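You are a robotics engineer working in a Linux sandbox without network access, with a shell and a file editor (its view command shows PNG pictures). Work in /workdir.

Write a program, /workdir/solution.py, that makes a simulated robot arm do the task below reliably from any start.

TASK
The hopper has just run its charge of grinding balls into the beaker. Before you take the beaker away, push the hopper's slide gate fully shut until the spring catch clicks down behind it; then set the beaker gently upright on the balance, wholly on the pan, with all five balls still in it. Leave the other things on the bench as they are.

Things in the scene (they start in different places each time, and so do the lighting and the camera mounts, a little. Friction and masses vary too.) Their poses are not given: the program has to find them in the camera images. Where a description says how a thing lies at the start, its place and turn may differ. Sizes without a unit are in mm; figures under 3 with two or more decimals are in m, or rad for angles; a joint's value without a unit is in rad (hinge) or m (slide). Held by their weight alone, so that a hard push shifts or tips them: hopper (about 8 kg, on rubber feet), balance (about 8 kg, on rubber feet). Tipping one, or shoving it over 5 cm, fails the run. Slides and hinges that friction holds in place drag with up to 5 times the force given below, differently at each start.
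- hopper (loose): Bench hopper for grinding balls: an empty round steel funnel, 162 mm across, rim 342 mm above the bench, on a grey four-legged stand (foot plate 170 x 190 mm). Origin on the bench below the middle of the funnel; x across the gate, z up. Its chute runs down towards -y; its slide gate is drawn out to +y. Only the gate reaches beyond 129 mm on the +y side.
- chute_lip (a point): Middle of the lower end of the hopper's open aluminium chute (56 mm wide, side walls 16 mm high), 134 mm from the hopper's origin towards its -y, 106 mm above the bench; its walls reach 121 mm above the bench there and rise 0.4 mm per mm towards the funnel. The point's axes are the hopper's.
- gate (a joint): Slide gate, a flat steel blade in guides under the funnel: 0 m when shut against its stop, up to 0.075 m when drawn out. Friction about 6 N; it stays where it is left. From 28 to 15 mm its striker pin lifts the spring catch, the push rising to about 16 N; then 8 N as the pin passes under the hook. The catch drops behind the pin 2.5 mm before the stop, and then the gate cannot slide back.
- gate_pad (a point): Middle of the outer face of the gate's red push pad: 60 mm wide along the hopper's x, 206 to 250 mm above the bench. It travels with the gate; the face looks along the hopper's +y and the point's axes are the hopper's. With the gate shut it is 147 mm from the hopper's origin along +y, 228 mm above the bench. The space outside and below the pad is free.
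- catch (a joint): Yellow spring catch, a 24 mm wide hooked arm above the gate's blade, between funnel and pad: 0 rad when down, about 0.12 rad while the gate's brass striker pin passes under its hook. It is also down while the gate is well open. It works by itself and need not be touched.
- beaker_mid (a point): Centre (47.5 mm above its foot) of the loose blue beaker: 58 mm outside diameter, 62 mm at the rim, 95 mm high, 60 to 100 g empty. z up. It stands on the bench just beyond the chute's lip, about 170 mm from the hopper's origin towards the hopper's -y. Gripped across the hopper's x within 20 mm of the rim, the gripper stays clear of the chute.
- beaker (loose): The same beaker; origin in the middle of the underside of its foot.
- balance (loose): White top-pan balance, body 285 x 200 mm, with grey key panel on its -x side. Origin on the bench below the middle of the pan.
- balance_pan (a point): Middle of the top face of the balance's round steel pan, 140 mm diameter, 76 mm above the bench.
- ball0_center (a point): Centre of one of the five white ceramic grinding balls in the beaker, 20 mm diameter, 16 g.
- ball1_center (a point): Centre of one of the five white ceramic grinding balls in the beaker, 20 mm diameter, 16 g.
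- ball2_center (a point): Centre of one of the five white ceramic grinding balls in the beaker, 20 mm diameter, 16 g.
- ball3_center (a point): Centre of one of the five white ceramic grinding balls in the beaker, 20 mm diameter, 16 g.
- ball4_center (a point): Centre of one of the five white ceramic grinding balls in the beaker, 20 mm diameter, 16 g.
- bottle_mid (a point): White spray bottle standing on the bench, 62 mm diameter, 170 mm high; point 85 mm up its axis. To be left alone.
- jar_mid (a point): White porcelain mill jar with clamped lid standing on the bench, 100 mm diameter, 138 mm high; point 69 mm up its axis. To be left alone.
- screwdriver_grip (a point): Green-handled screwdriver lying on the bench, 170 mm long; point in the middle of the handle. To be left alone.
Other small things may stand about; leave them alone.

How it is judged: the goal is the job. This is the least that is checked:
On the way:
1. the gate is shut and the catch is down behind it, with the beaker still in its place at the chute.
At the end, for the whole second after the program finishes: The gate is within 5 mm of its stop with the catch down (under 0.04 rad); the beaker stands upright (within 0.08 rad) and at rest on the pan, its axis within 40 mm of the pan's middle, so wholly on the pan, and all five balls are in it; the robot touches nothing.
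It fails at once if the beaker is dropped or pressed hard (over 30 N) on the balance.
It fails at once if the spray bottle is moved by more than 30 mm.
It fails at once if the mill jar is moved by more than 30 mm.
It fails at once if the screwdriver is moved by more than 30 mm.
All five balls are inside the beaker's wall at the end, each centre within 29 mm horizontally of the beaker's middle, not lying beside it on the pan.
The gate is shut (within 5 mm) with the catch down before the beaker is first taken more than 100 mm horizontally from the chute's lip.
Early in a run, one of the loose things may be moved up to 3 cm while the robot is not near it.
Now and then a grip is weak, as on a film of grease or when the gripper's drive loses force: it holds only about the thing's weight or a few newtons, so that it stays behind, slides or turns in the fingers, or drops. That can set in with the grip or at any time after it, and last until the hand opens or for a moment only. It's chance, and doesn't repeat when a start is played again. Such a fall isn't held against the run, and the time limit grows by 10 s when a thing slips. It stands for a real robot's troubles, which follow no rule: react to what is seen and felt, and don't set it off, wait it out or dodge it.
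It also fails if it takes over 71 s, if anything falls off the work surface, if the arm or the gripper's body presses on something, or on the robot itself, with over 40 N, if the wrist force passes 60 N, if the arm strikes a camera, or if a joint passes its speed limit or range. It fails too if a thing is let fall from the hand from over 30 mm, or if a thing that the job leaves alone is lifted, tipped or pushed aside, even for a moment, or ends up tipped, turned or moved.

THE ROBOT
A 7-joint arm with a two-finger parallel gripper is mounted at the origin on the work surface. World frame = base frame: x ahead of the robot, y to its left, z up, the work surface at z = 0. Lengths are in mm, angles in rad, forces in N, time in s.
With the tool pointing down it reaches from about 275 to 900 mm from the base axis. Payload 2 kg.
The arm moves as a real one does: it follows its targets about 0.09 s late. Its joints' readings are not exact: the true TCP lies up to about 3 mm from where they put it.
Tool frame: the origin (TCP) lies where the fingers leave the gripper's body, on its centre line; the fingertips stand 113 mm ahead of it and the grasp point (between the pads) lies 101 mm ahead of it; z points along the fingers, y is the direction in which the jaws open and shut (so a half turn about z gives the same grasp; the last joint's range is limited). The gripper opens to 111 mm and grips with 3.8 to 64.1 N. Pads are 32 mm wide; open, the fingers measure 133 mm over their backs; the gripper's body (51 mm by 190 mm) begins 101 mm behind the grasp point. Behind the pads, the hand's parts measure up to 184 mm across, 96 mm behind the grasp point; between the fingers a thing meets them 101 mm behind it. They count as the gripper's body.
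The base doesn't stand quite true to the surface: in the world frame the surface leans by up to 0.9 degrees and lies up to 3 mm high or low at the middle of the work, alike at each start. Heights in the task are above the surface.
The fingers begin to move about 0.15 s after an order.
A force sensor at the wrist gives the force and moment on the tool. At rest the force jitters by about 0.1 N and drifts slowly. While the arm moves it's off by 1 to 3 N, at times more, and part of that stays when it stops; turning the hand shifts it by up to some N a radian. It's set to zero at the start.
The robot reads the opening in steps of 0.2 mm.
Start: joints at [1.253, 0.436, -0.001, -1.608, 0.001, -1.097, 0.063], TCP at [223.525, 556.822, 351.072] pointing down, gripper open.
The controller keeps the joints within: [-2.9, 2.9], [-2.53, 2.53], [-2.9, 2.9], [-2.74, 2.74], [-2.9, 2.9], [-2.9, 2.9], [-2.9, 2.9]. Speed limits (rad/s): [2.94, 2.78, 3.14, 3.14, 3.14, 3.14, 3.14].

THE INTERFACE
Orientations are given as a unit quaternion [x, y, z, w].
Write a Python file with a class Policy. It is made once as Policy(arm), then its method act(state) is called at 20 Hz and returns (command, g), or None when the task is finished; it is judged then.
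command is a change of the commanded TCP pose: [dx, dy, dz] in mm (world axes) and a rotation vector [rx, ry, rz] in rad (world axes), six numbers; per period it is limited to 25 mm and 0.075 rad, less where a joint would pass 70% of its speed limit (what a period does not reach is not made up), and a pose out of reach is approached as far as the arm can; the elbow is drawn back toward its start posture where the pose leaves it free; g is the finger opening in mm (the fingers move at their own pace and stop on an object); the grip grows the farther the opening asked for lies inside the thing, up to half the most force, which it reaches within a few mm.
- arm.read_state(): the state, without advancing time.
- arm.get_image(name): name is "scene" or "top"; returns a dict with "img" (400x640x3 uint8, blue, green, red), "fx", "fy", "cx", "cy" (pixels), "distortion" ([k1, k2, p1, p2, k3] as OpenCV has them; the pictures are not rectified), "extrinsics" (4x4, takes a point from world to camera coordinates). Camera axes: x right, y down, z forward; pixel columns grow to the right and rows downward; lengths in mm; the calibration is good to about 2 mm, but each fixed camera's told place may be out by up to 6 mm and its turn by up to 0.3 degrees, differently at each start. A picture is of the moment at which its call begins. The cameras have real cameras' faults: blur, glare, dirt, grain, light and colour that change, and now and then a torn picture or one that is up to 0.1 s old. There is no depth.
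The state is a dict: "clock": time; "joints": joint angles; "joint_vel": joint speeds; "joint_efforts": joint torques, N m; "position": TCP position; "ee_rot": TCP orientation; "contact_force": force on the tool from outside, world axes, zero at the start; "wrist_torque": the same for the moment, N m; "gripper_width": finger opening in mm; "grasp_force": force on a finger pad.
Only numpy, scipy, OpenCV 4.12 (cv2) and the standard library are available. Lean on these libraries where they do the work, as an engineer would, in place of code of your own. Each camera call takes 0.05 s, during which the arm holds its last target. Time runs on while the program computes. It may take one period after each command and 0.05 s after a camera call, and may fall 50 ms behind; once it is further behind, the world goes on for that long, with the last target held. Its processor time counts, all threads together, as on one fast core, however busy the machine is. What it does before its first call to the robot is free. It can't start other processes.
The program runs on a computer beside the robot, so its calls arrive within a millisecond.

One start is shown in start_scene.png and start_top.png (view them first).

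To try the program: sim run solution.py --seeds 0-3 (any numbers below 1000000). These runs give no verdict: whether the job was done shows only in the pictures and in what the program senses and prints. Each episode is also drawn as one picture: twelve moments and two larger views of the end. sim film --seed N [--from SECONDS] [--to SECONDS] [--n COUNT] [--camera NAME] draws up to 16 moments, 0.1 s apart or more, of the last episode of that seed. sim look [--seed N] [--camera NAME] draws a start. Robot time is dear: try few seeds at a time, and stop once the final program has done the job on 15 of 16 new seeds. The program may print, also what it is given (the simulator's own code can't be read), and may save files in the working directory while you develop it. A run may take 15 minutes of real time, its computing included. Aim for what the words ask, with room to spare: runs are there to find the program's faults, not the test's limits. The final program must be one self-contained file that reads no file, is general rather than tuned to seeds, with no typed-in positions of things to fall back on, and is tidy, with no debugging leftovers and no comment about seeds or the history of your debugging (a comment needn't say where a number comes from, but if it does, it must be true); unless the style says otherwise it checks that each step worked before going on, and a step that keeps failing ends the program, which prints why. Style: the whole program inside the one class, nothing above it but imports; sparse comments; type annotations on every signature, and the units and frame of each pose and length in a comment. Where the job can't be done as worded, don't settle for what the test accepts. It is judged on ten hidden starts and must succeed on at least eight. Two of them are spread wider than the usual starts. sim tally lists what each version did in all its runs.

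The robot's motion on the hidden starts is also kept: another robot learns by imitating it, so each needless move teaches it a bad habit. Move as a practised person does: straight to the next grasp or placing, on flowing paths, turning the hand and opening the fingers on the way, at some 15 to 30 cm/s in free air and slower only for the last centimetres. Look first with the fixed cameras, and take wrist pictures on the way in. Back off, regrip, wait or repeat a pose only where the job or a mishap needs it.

View /workdir/start_scene.png

View /workdir/start_top.png

```bash
cd /workdir; ls -la; sim --help; sim run --help; sim look --help; sim film --help; nproc; python3 -V
```

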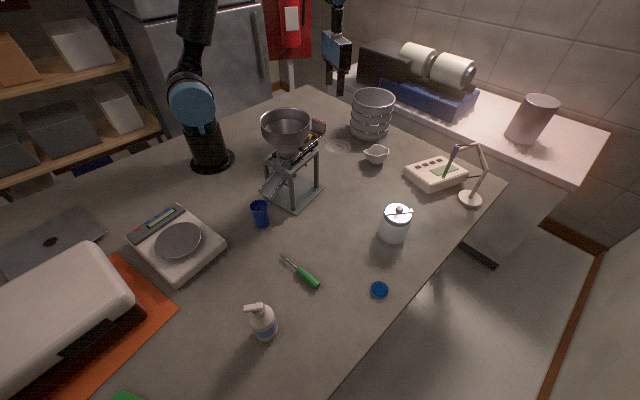

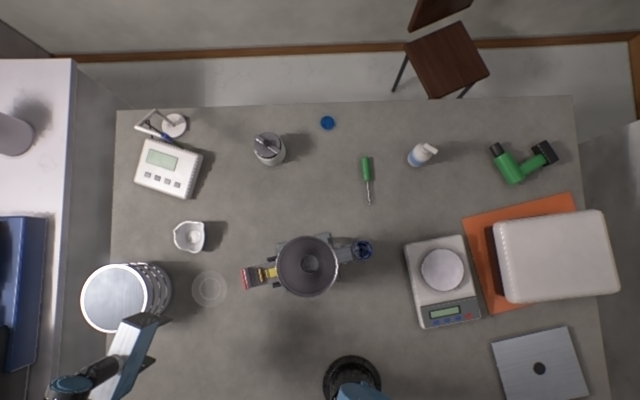

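```text
total 696
drwxr-xr-x  3 agent agent   4096 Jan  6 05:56 .
drwxr-xr-x 23 root  root    4096 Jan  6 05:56 ..
drwxr-xr-x  2 agent agent   4096 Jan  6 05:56 pics
-rw-r--r--  1 agent agent 433567 Jan  1  1970 start_scene.png
-rw-r--r--  1 agent agent 265280 Jan  1  1970 start_top.png
usage: sim [-h] {run,look,film,tally} ...

positional arguments:
  {run,look,film,tally}

options:
  -h, --help            show this help message and exit
usage: sim run [-h] [--seeds SEEDS] [--film] program

positional arguments:
  program

options:
  -h, --help     show this help message and exit
  --seeds SEEDS
  --film
usage: sim look [-h] [--seed SEED] [--camera CAMERA]

options:
  -h, --help       show this help message and exit
  --seed SEED
  --camera CAMERA
usage: sim film [-h] [--seed SEED] [--from START] [--to STOP] [--n N]
                [--camera CAMERA]

options:
  -h, --help       show this help message and exit
  --seed SEED
  --from START
  --to STOP
  --n N
  --camera CAMERA
4
Python 3.13.15
```

```bash
cd /workdir; mkdir -p data; cat > grab.py <<'E'
import numpy as np, pickle, time, os
class Policy:
    def __init__(s, arm): s.arm=arm
    def act(s, st):
        d={'st':st,'scene':[],'top':[]}
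        for i in range(3):
            for n in ('scene','top'): d[n].append(s.arm.get_image(n))
        f='/workdir/data/g_%d.pkl'%time.time_ns()
        pickle.dump(d,open(f,'wb')); print(f)
        if len(os.listdir('/workdir/data'))<3:
          print(st)
          for n in ('scene','top'): print({k:v for k,v in d[n][0].items() if k!='img'})
        return None
E
time sim run grab.py --seeds 0-3; ls pics data; time sim look --seed 5
```

```text
seed 0: ran (1.6 s)
  peaks (forces smoothed over 0.04 s; joint_speed as a share of its limit): {'wrist_N': 0.02, 'joint_speed': 0.0}
  printed:
    /workdir/data/g_1799215243846710623.pkl
seed 1: ran (1.67 s, 0.07 s of it while the program computed)
  peaks (forces smoothed over 0.04 s; joint_speed as a share of its limit): {'wrist_N': 0.02, 'joint_speed': 0.0}
  printed:
    /workdir/data/g_1799215243805863882.pkl
seed 2: ran (1.7 s, 0.1 s of it while the program computed)
  peaks (forces smoothed over 0.04 s; joint_speed as a share of its limit): {'wrist_N': 0.02, 'joint_speed': 0.0}
  printed:
    /workdir/data/g_1799215242211674210.pkl
    {'clock': 0.0, 'joints': array([ 1.25340224e+00,  4.36301658e-01, -1.13014683e-03, -1.60900334e+00,
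            7.07326512e-04, -1.09711446e+00,  6.30018961e-02]), 'joint_vel': array([ 0.00155313,  0.00072805,  0.0012561 , -0.00211903,  0.00098507,
            0.00081402,  0.0002022 ]), 'joint_efforts': array([ 3.38783049e-01, -4.46523890e+01, -1.91564257e+00,  1.39270075e+01,
           -6.81119701e-01,  2.01128546e-02, -6.81847253e-04]), 'position': array([223.35864921, 556.51131154, 350.76107293]), 'ee_rot': array([ 8.28413746e-01,  5.60116496e-01, -3.73417824e-04,  1.92574727e-04]), 'contact_force': array([0., 0., 0.]), 'wrist_torque': array([ 0.00108348,  0.0056526 , -0.00307862]), 'grasp_force': 0.0, 'gripper_width': 111.15899999999999}
    {'fx': 273.99999999999994, 'fy': 273.99999999999994, 'cx': 319.5, 'cy': 199.5, 'distortion': array([-0.0076,  0.0103,  0.    ,  0.    ,  0.    ]), 'extrinsics': array([[ 6.87680358e-01,  7.25854710e-01, -1.51876662e-02,
            -4.83303814e+02],
           [ 5.37465257e-01, -5.23039514e-01, -6.61483760e-01,
            -2.07223003e+02],
           [-4.88084852e-01,  4.46726546e-01, -7.49805688e-01,
             1.26160096e+03],
           [ 0.00000000e+00,  0.00000000e+00,  0.00000000e+00,
             1.00000000e+00]])}
    {'fx': 365.2888888888889, 'fy': 365.2888888888889, 'cx': 319.5, 'cy': 199.5, 'distortion': array([-0.05,  0.06,  0.  ,  0.  ,  0.  ]), 'extrinsics': array([[ 1.42551351e-02, -9.99317373e-01,  3.40819445e-02,
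             5.98089986e+01],
           [-9.89497783e-01, -1.90021207e-02, -1.43293606e-01,
             6.47097819e+02],
           [ 1.43843419e-01, -3.16813388e-02, -9.89093203e-01,
             1.23156946e+03],
           [ 0.00000000e+00,  0.00000000e+00,  0.00000000e+00,
             1.00000000e+00]])}
seed 3: ran (1.69 s, 0.09 s of it while the program computed)
  peaks (forces smoothed over 0.04 s; joint_speed as a share of its limit): {'wrist_N': 0.02, 'joint_speed': 0.0}
  printed:
    /workdir/data/g_1799215241163497558.pkl
    {'clock': 0.0, 'joints': array([ 1.25339514e+00,  4.36300339e-01, -1.13746763e-03, -1.60900417e+00,
            7.25165884e-04, -1.09712421e+00,  6.30042073e-02]), 'joint_vel': array([ 0.00028819,  0.00120632, -0.00067437, -0.0015548 , -0.00018897,
           -0.0012634 , -0.00011382]), 'joint_efforts': array([ 3.43171603e-01, -4.46505431e+01, -1.91338580e+00,  1.39230599e+01,
           -6.81232080e-01,  2.26217936e-02,  4.82817839e-03]), 'position': array([223.36132643, 556.50589233, 350.76115562]), 'ee_rot': array([ 8.28420521e-01,  5.60106471e-01, -3.80986018e-04,  1.90342492e-04]), 'contact_force': array([0., 0., 0.]), 'wrist_torque': array([-0.00286327, -0.00398046, -0.00608682]), 'grasp_force': 0.0, 'gripper_width': 111.15899999999999}
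    {'fx': 273.99999999999994, 'fy': 273.99999999999994, 'cx': 319.5, 'cy': 199.5, 'distortion': array([-0.0076,  0.0103,  0.    ,  0.    ,  0.    ]), 'extrinsics': array([[ 6.91748213e-01,  7.22128263e-01, -3.89640055e-03,
            -4.86168097e+02],
           [ 5.36815402e-01, -5.17825567e-01, -6.66097520e-01,
            -2.07811038e+02],
           [-4.83025501e-01,  4.58680121e-01, -7.45854484e-01,
             1.26463980e+03],
           [ 0.00000000e+00,  0.00000000e+00,  0.00000000e+00,
             1.00000000e+00]])}
    {'fx': 365.2888888888889, 'fy': 365.2888888888889, 'cx': 319.5, 'cy': 199.5, 'distortion': array([-0.05,  0.06,  0.  ,  0.  ,  0.  ]), 'extrinsics': array([[ 2.33379501e-02, -9.99727589e-01, -2.95707017e-04,
             8.35600179e+01],
           [-9.93239113e-01, -2.31528341e-02, -1.13754165e-01,
             6.23300448e+02],
           [ 1.13716331e-01,  2.94849681e-03, -9.93508884e-01,
             1.24712541e+03],
           [ 0.00000000e+00,  0.00000000e+00,  0.00000000e+00,
             1.00000000e+00]])}
4 run
data:
g_1799215241163497558.pkl
g_1799215242211674210.pkl
g_1799215243805863882.pkl
g_1799215243846710623.pkl

pics:
picture: /workdir/pics/look_1.png

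real	0m42.702s
user	0m0.037s
sys	0m0.016s

real	0m6.145s
user	0m0.033s
sys	0m0.009s
```

```bash
cd /workdir; ls -la . data pics; cat > collect.sh <<'E'
#!/bin/bash
sim run grab.py --seeds $1 | awk '/^seed/{s=$2; sub(":","",s)} /data\/g_/{print $1, "data/s" s ".pkl"}' | while read a b; do mv $a $b; done
E
chmod +x collect.sh
cd data; mv g_1799215243846710623.pkl s0.pkl; mv g_1799215243805863882.pkl s1.pkl; mv g_1799215242211674210.pkl s2.pkl; mv g_1799215241163497558.pkl s3.pkl; cd ..; time ./collect.sh 4-23; ls data
```

View /workdir/pics/look_1.png

```text
.:
total 704
drwxr-xr-x  4 agent agent   4096 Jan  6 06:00 .
drwxr-xr-x 23 root  root    4096 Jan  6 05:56 ..
drwxr-xr-x  2 agent agent   4096 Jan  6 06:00 data
-rw-r--r--  1 agent agent    515 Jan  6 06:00 grab.py
drwxr-xr-x  2 agent agent   4096 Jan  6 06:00 pics
-rw-r--r--  1 agent agent 433567 Jan  1  1970 start_scene.png
-rw-r--r--  1 agent agent 265280 Jan  1  1970 start_top.png

data:
total 18024
drwxr-xr-x 2 agent agent    4096 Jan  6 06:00 .
drwxr-xr-x 4 agent agent    4096 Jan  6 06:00 ..
-rw-r--r-- 1 agent agent 4610854 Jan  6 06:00 g_1799215241163497558.pkl
-rw-r--r-- 1 agent agent 4610854 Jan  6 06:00 g_1799215242211674210.pkl
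-rw-r--r-- 1 agent agent 4610854 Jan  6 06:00 g_1799215243805863882.pkl
-rw-r--r-- 1 agent agent 4610854 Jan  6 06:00 g_1799215243846710623.pkl

pics:
total 524
drwxr-xr-x 2 agent agent   4096 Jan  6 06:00 .
drwxr-xr-x 4 agent agent   4096 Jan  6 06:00 ..
-rw-r--r-- 1 agent agent 525939 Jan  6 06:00 look_1.png
s0.pkl
s1.pkl
s10.pkl
s11.pkl
s12.pkl
s13.pkl
s14.pkl
s15.pkl
s16.pkl
s17.pkl
s18.pkl
s19.pkl
s2.pkl
s20.pkl
s21.pkl
s22.pkl
s23.pkl
s3.pkl
s4.pkl
s5.pkl
s6.pkl
s7.pkl
s8.pkl
s9.pkl

real	1m33.370s
user	0m0.110s
sys	0m0.085s
```

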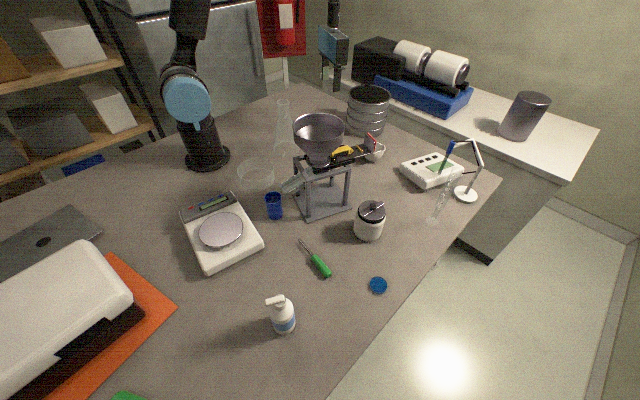

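```bash
cd /workdir; cat > mont.py <<'E'
import pickle,cv2,numpy as np,sys
def mont(ims,c):
    while len(ims)%c: ims.append(np.zeros_like(ims[0]))
    return np.vstack([np.hstack(ims[i:i+c]) for i in range(0,len(ims),c)])
if __name__=='__main__':
  for n,(x0,y0,x1,y1) in (('top',(130,120,560,400)),('scene',(80,60,470,330))):
    for k in range(2):
        ims=[]
        for s in range(12*k,12*k+12):
            d=pickle.load(open(f'data/s{s}.pkl','rb'))
            im=cv2.resize(d[n][0]['img'][y0:y1,x0:x1],None,fx=1.45,fy=1.45,interpolation=cv2.INTER_CUBIC)
            cv2.putText(im,str(s),(5,20),0,.7,(0,255,255),2); ims.append(im)
        cv2.imwrite(f'm_{n}{k}.png',mont(ims,3))
E
python3 mont.py
```

View /workdir/m_top0.png

View /workdir/m_top1.png

View /workdir/m_scene0.png

View /workdir/m_scene1.png

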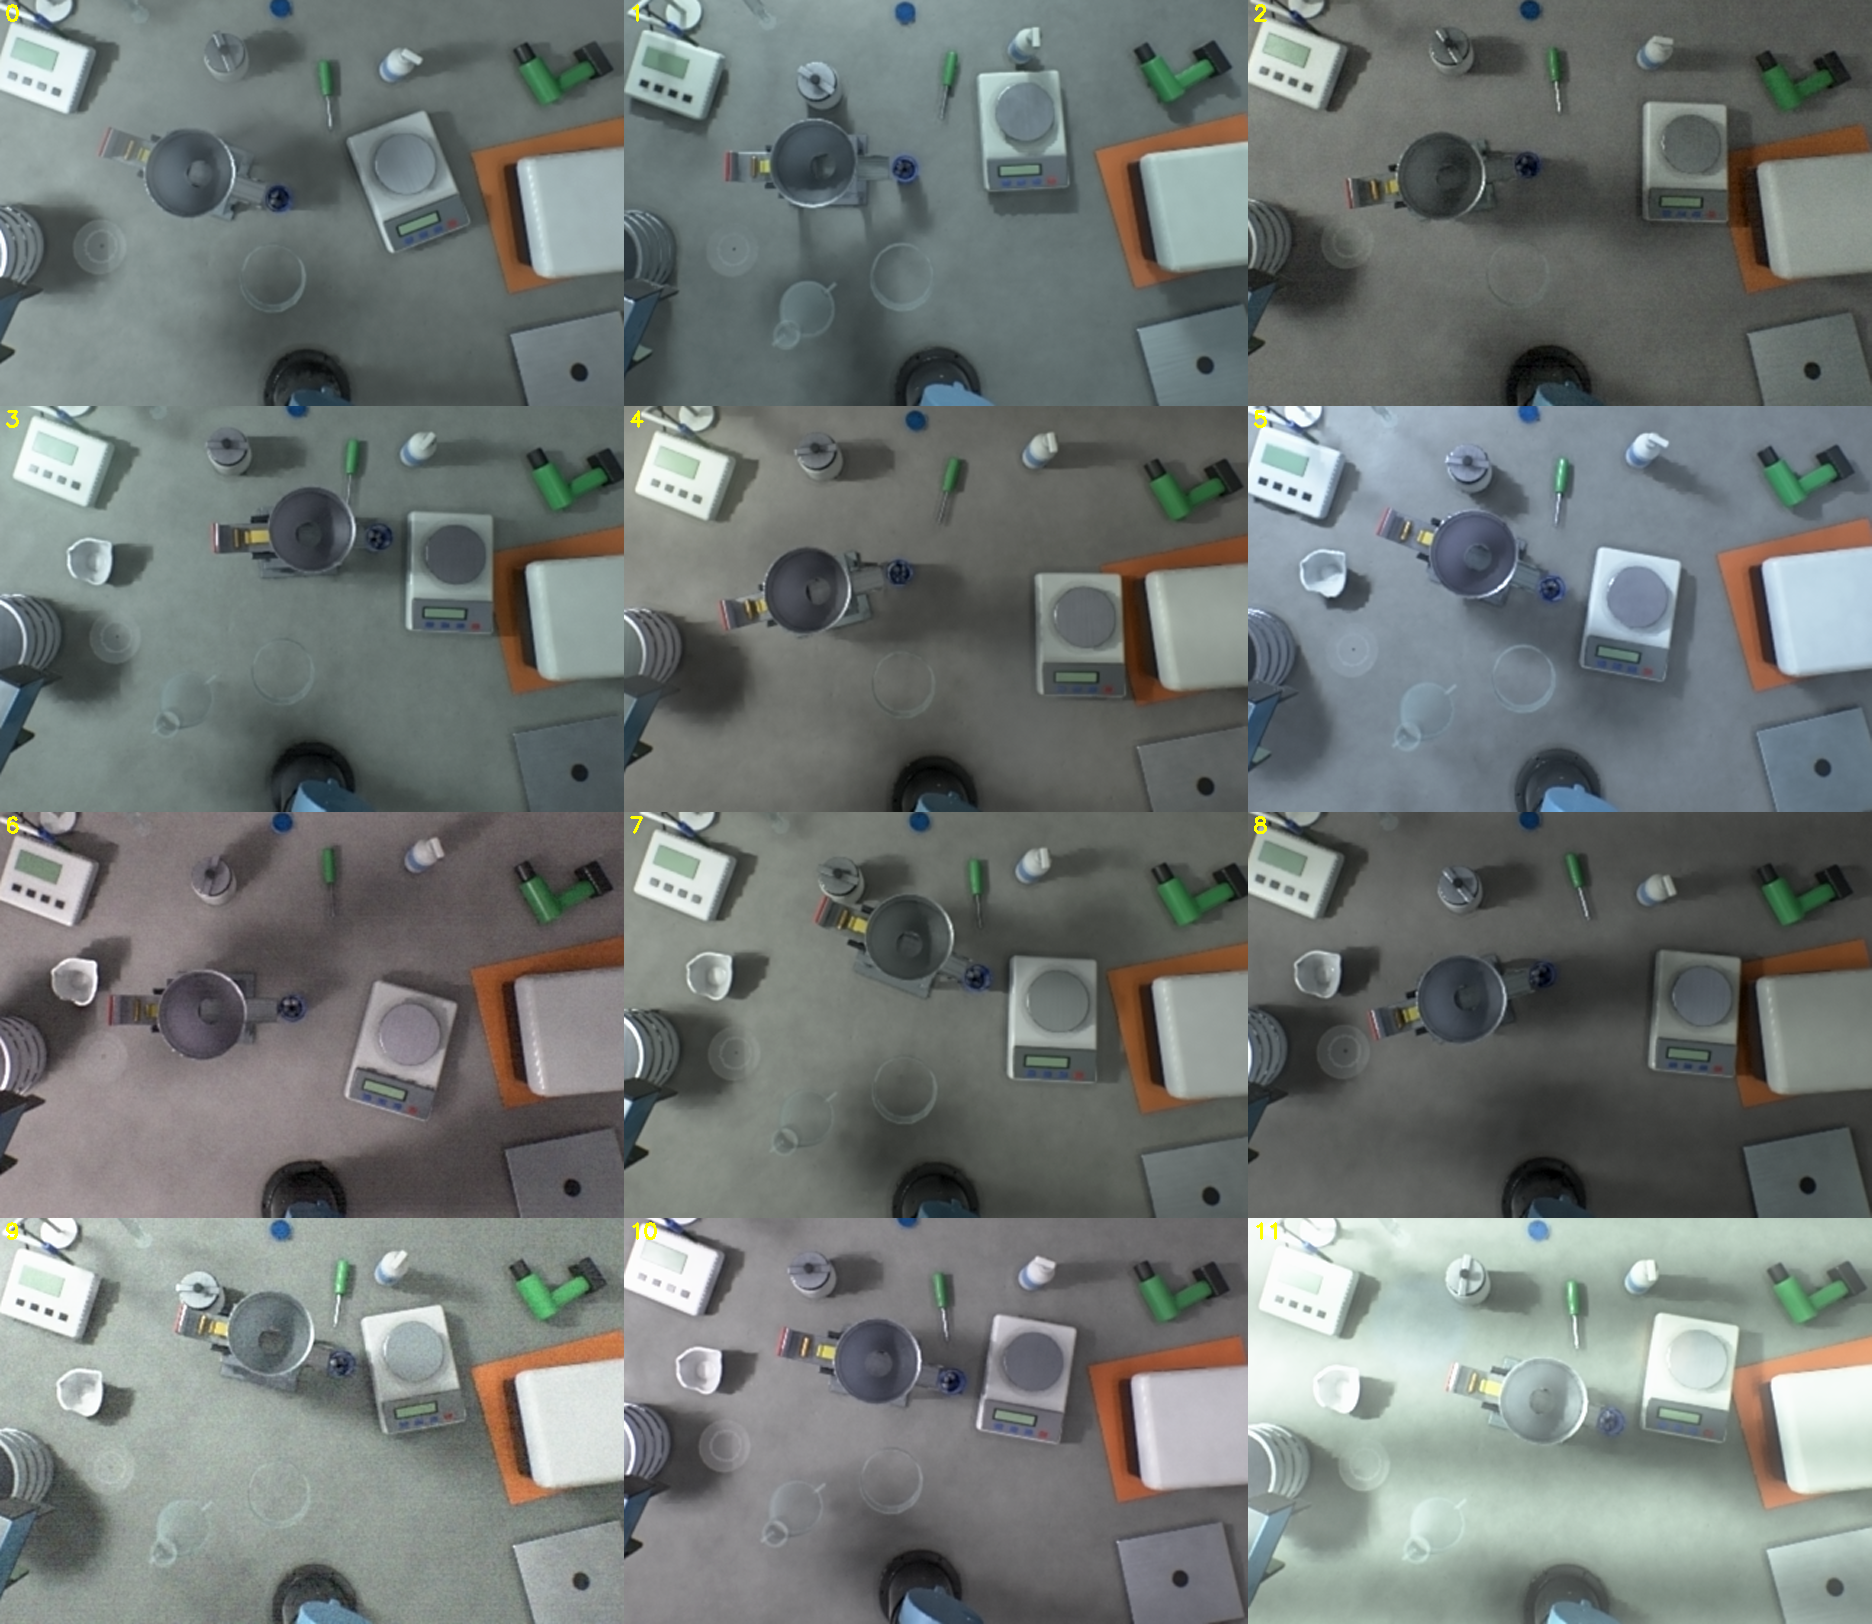

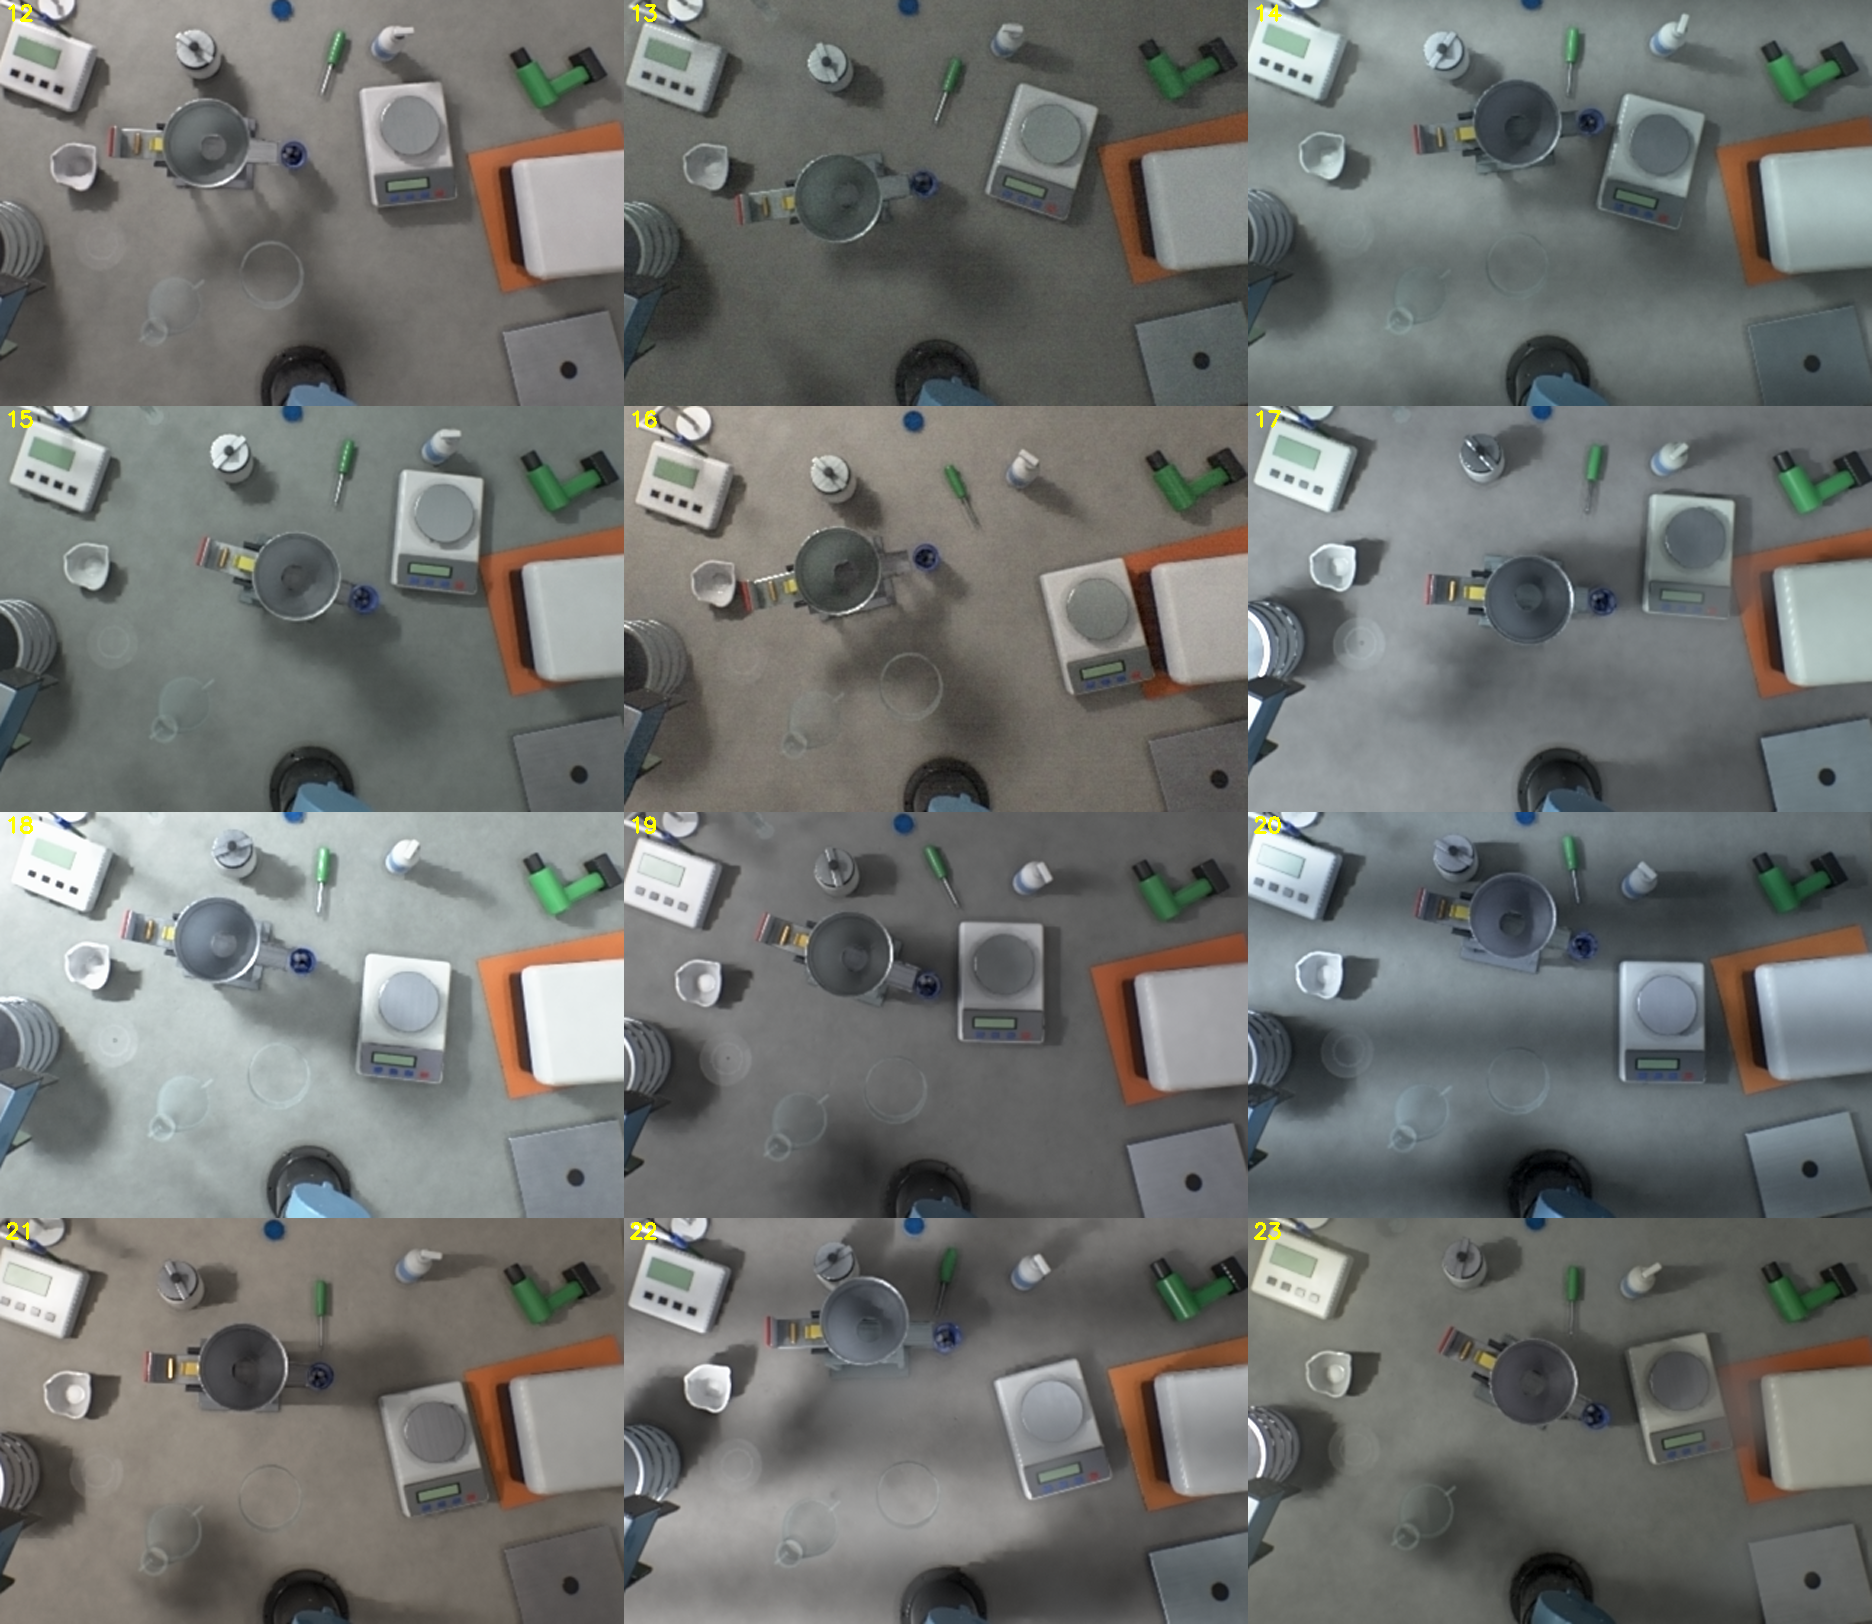

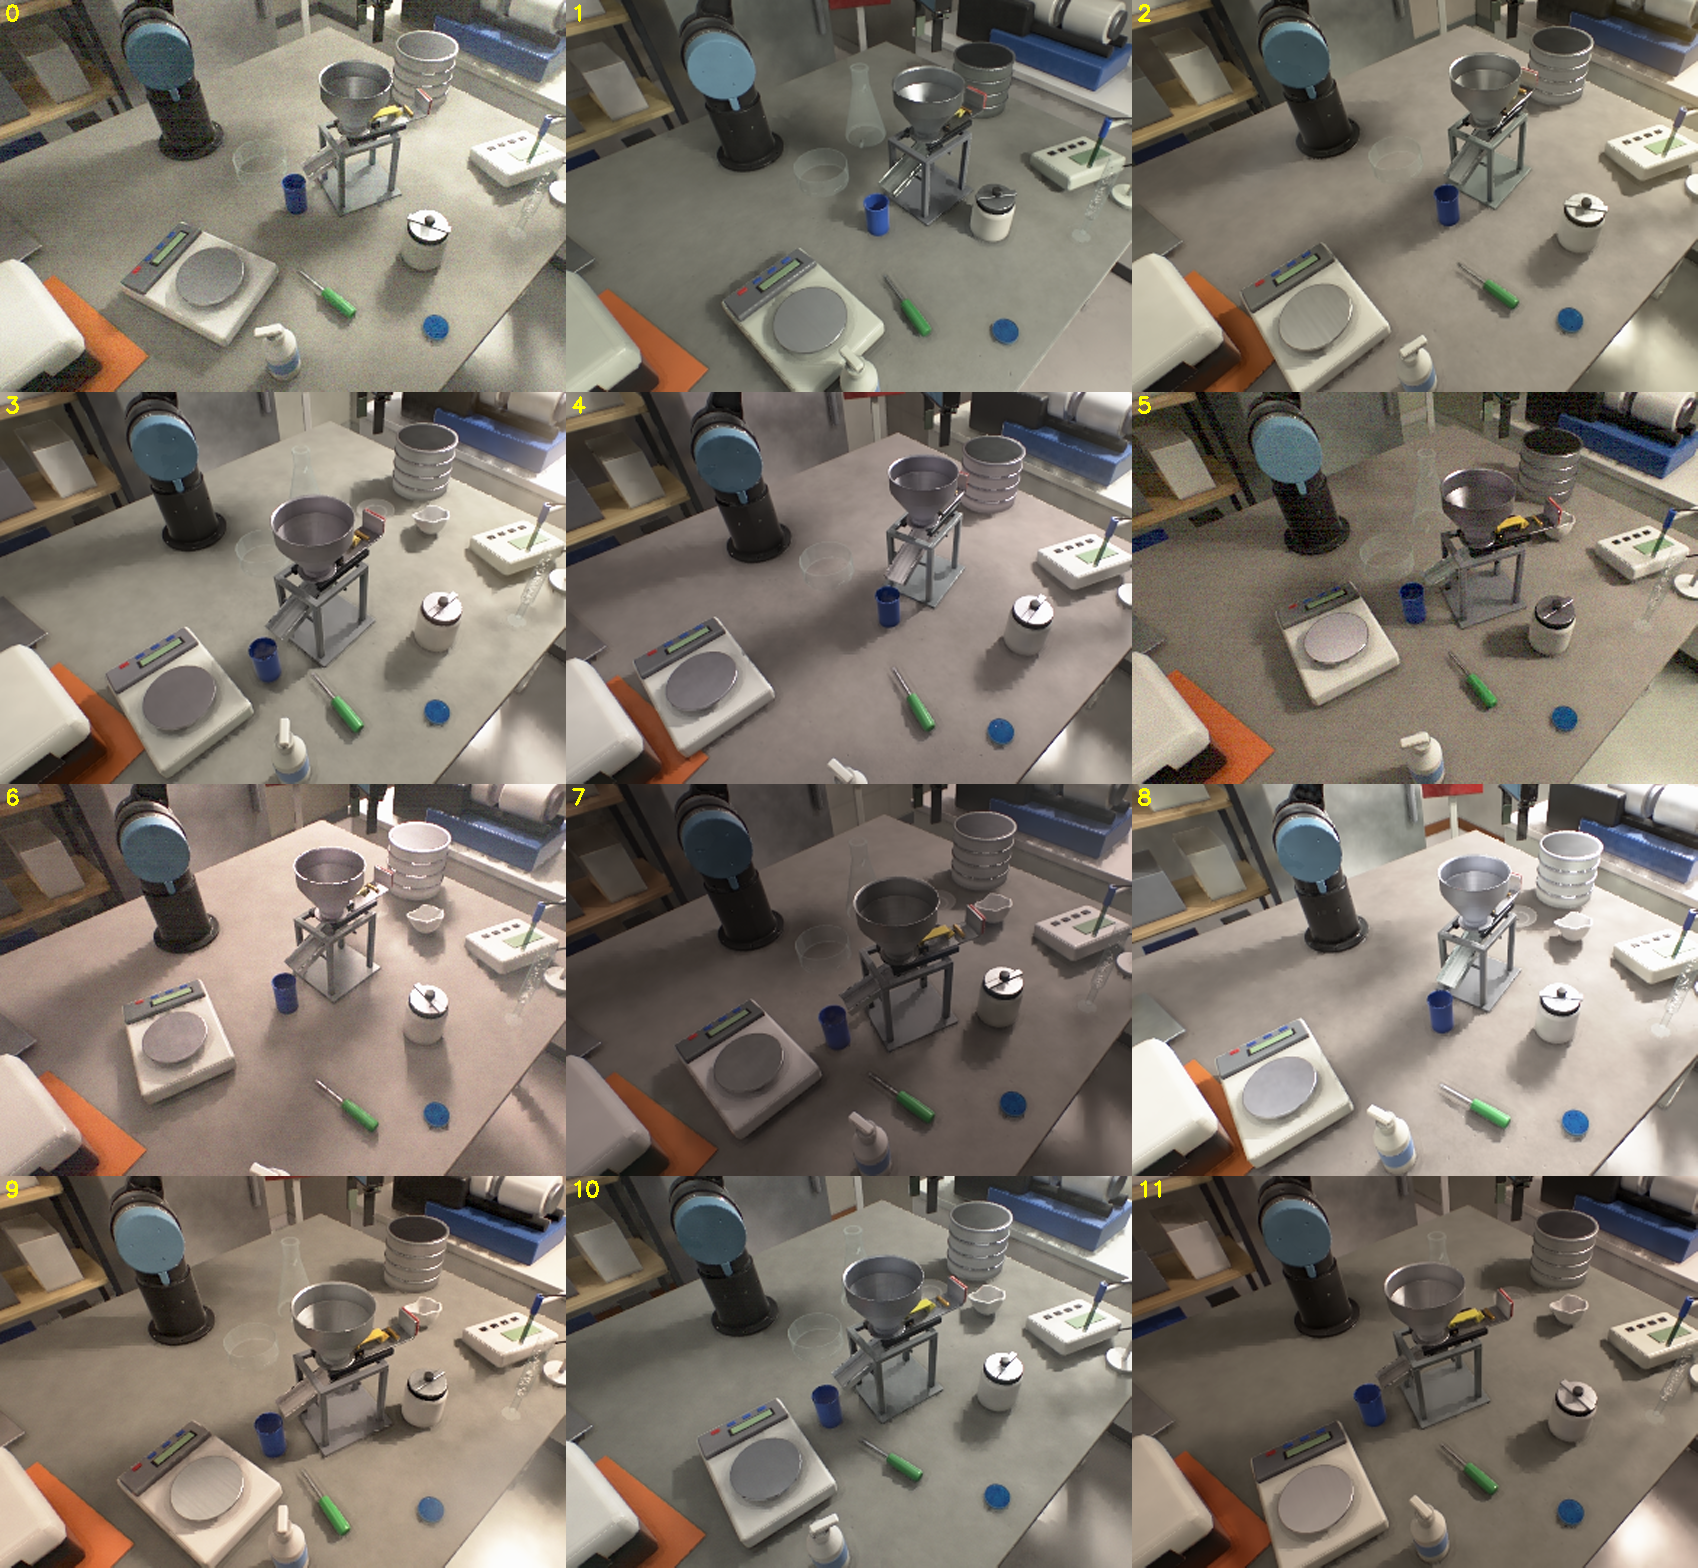

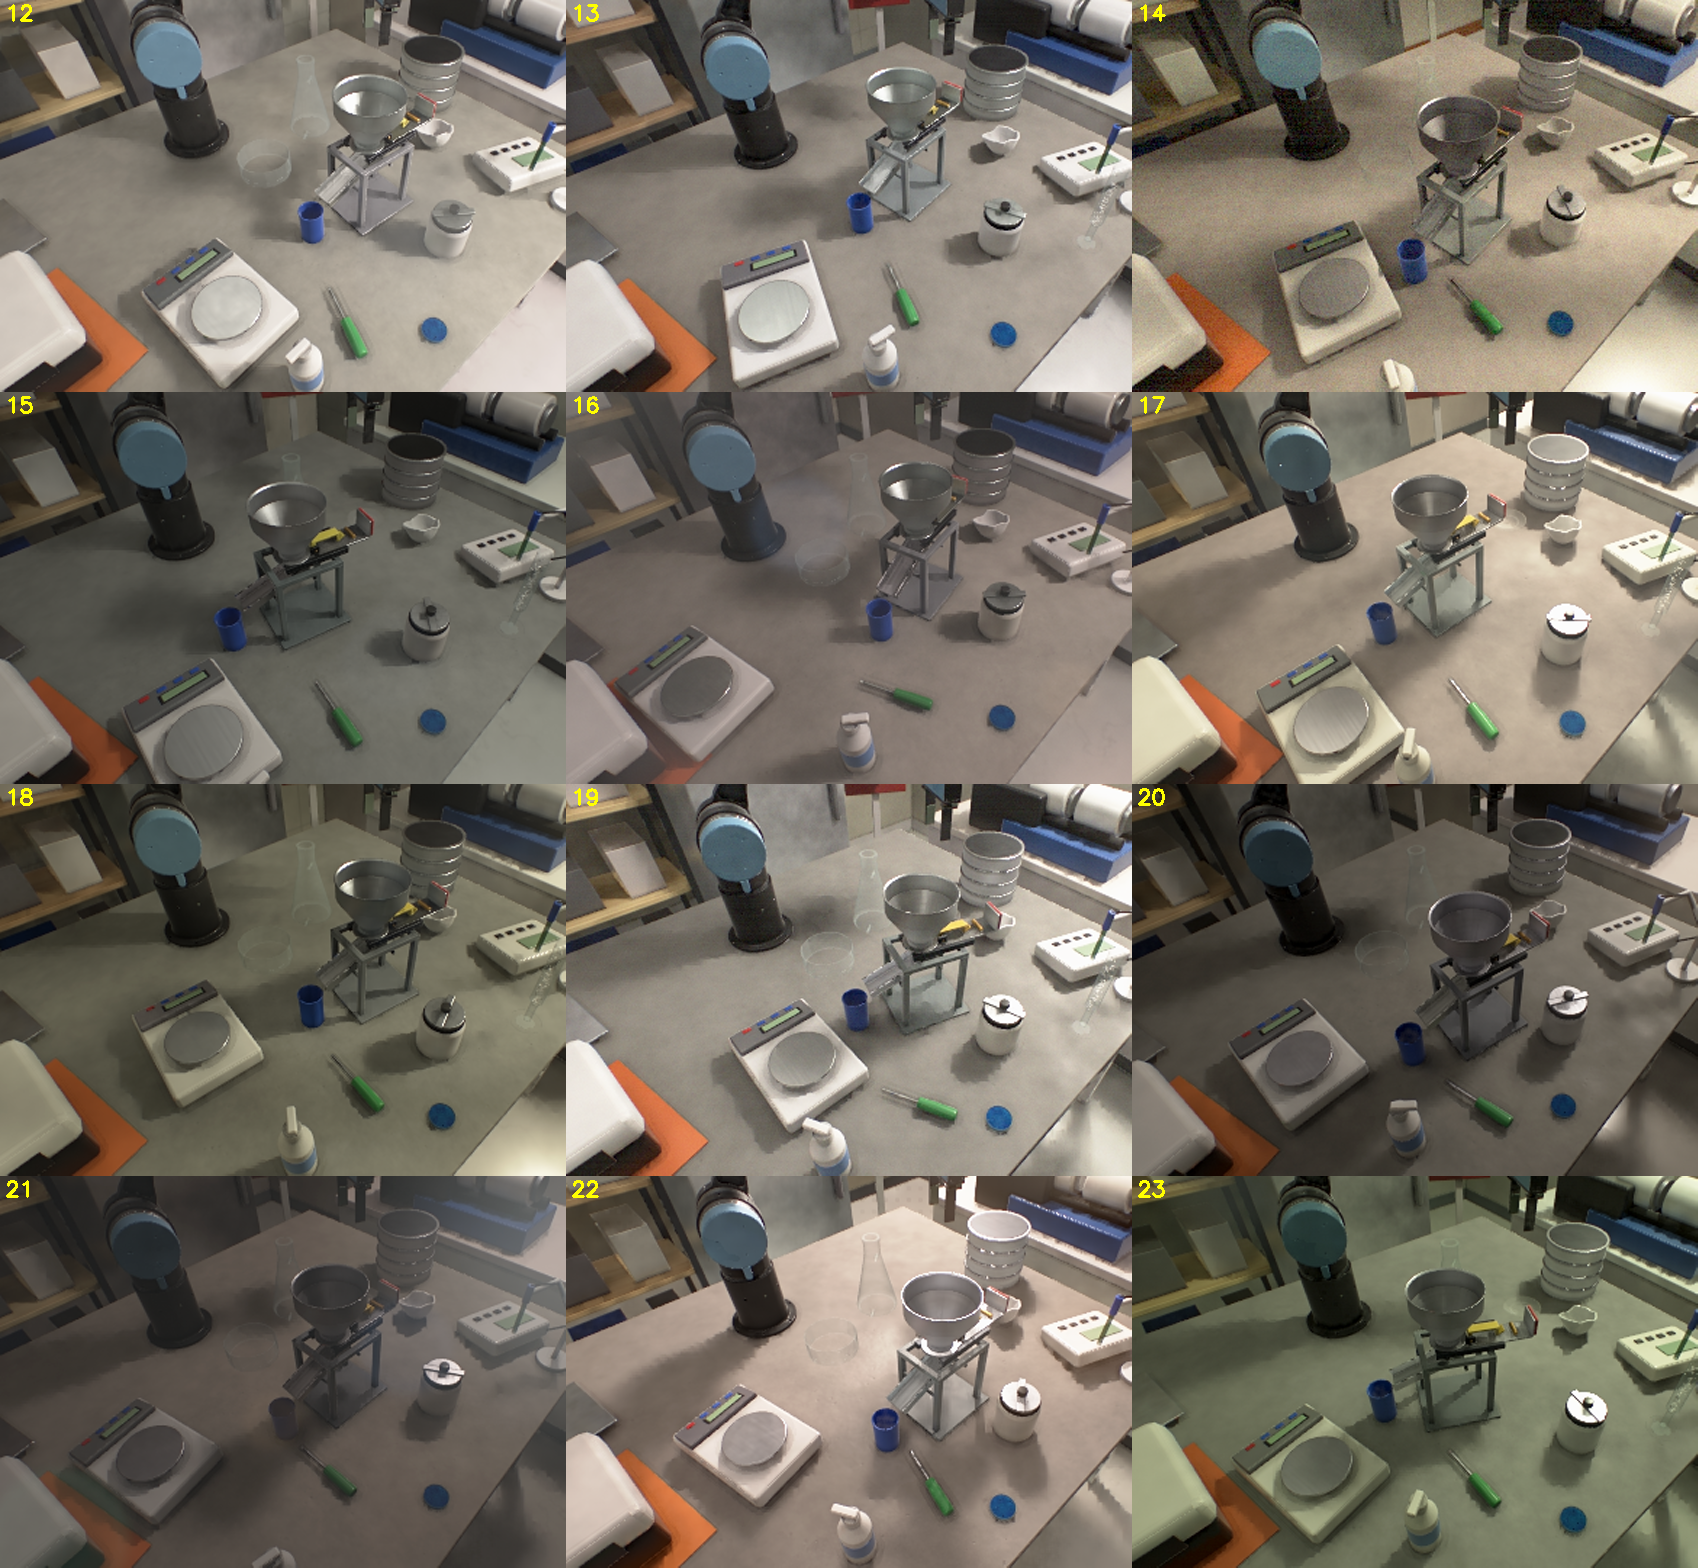

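```bash
cd /workdir; cat > z.py <<'E'
import pickle,cv2,numpy as np
from mont import mont
def proj(c,P):
    E=c['extrinsics'];q=P@E[:3,:3].T+E[:3,3];x=q[...,0]/q[...,2];y=q[...,1]/q[...,2];r=x*x+y*y;k=c['distortion']
    f=1+k[0]*r+k[1]*r*r
    return np.stack([c['fx']*x*f+c['cx'],c['fy']*y*f+c['cy']],-1).astype(np.float32)
def plane(c,img,z,xs,ys):
    X,Y=np.meshgrid(xs,ys,indexing='ij');uv=proj(c,np.stack([X,Y,X*0+z],-1))
    return cv2.remap(img,uv,None,cv2.INTER_CUBIC,borderMode=cv2.BORDER_REPLICATE)
def ring(im,r):
    g=np.log(im.mean(2)+8).astype(np.float32); g=cv2.GaussianBlur(g,(0,0),.8)
    gx=cv2.Sobel(g,-1,1,0)/8;gy=cv2.Sobel(g,-1,0,1)/8
    n=gx*gx+gy*gy+.015**2
    a=(gx*gx-gy*gy)/n;b=2*gx*gy/n
    m=int(r+4);v,u=np.mgrid[-m:m+1,-m:m+1];d=np.hypot(u,v);t=np.arctan2(v,u);w=np.exp(-.5*((d-r)/.8)**2);w/=w.sum()
    return cv2.filter2D(a,-1,w*np.cos(2*t))+cv2.filter2D(b,-1,w*np.sin(2*t))
if __name__=='__main__':
  xs=np.arange(200,900,3.);ys=np.arange(-650,550,3.)
  ims=[]
  for s in range(24):
    d=pickle.load(open(f'data/s{s}.pkl','rb'));o=[]
    for z,r in((342,80),(76,70)):
        for n in('top','scene'):
            c=d[n][0];img=np.median([k['img'] for k in d[n]],0).astype(np.float32)
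            S=ring(plane(c,img,z,xs,ys).clip(0),r/3);i,j=np.unravel_index(S.argmax(),S.shape);b=S[i,j];S[max(0,i-10):i+10,max(0,j-10):j+10]=0
            o.append((xs[i],ys[j],b,S.max()))
    print(s,' | '.join('%d %d %.2f %.2f'%k for k in o))
    if s<12:
      c=d['top'][0];img=np.median([k['img'] for k in d['top']],0).astype(np.uint8)
      u,v=proj(c,np.array([o[0][0],o[0][1],342])).astype(int)
      ims.append(cv2.resize(img[v-42:v+42,u-80:u+80],None,fx=4,fy=4,interpolation=cv2.INTER_CUBIC))
  cv2.imwrite('z.png',mont(ims,3))
  for n in('top','scene'):
    E=d[n][0]['extrinsics'];print(-E[:3,:3].T@E[:3,3])
E
python3 z.py
```

View /workdir/z.png

```text
0 500 223 0.78 0.60 | 503 463 0.79 0.64 | 530 -224 0.74 0.50 | 515 -227 0.78 0.46
1 512 244 0.57 0.55 | 524 232 0.61 0.43 | 641 -212 0.70 0.50 | 647 -215 0.74 0.68
2 491 226 0.79 0.61 | 518 451 0.61 0.59 | 581 -332 0.71 0.46 | 575 -320 0.78 0.45
3 575 28 0.74 0.61 | 575 31 0.69 0.53 | 548 -326 0.79 0.48 | 548 -320 0.78 0.47
4 473 253 0.79 0.57 | 467 256 0.70 0.58 | 425 -332 0.71 0.50 | 419 -341 0.79 0.47
5 533 169 0.64 0.63 | 536 169 0.62 0.57 | 446 -188 0.80 0.53 | 452 -185 0.75 0.43
6 449 196 0.70 0.58 | 512 448 0.72 0.67 | 398 -236 0.69 0.40 | 401 -239 0.71 0.51
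7 575 73 0.70 0.59 | 575 76 0.71 0.61 | 476 -263 0.75 0.51 | 470 -266 0.79 0.62
8 470 178 0.74 0.60 | 542 424 0.50 0.50 | 491 -356 0.71 0.51 | 491 -356 0.83 0.47
9 608 88 0.73 0.51 | 596 91 0.71 0.52 | 599 -251 0.61 0.46 | 584 -242 0.70 0.49
10 533 109 0.74 0.60 | 536 112 0.61 0.55 | 554 -248 0.81 0.45 | 554 -248 0.73 0.56
11 470 55 0.63 0.52 | 476 52 0.75 0.55 | 569 -311 0.59 0.41 | 569 -314 0.80 0.54
12 581 -182 0.61 0.55 | 557 193 0.57 0.51 | 620 -239 0.73 0.56 | 620 -242 0.78 0.46
13 452 196 0.69 0.57 | 449 193 0.63 0.53 | 587 -266 0.70 0.40 | 578 -269 0.80 0.41
14 572 88 0.70 0.62 | 569 85 0.61 0.49 | 551 -248 0.79 0.46 | 551 -242 0.71 0.46
15 485 58 0.76 0.62 | 491 55 0.66 0.47 | 656 -305 0.75 0.55 | 650 -299 0.77 0.49
16 515 202 0.59 0.59 | 530 202 0.56 0.42 | 437 -356 0.71 0.56 | 443 -353 0.75 0.43
17 452 88 0.65 0.57 | 524 439 0.68 0.66 | 593 -302 0.67 0.46 | 596 -302 0.72 0.44
18 560 196 0.77 0.52 | 566 196 0.54 0.53 | 452 -221 0.69 0.53 | 455 -218 0.67 0.45
19 563 166 0.71 0.62 | 554 160 0.57 0.53 | 560 -167 0.68 0.47 | 548 -176 0.79 0.54
20 617 88 0.68 0.58 | 614 91 0.70 0.61 | 446 -275 0.70 0.64 | 440 -275 0.78 0.49
21 557 133 0.81 0.59 | 545 130 0.68 0.54 | 419 -290 0.71 0.47 | 407 -302 0.80 0.44
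22 617 151 0.61 0.54 | 614 160 0.77 0.68 | 458 -248 0.62 0.46 | 449 -248 0.78 0.50
23 500 58 0.69 0.60 | 497 64 0.64 0.58 | 512 -287 0.65 0.50 | 512 -287 0.81 0.48
[ 473.55213972   97.61612807 1316.64287203]
[1046.69133647 -323.23369207  791.72585142]
```

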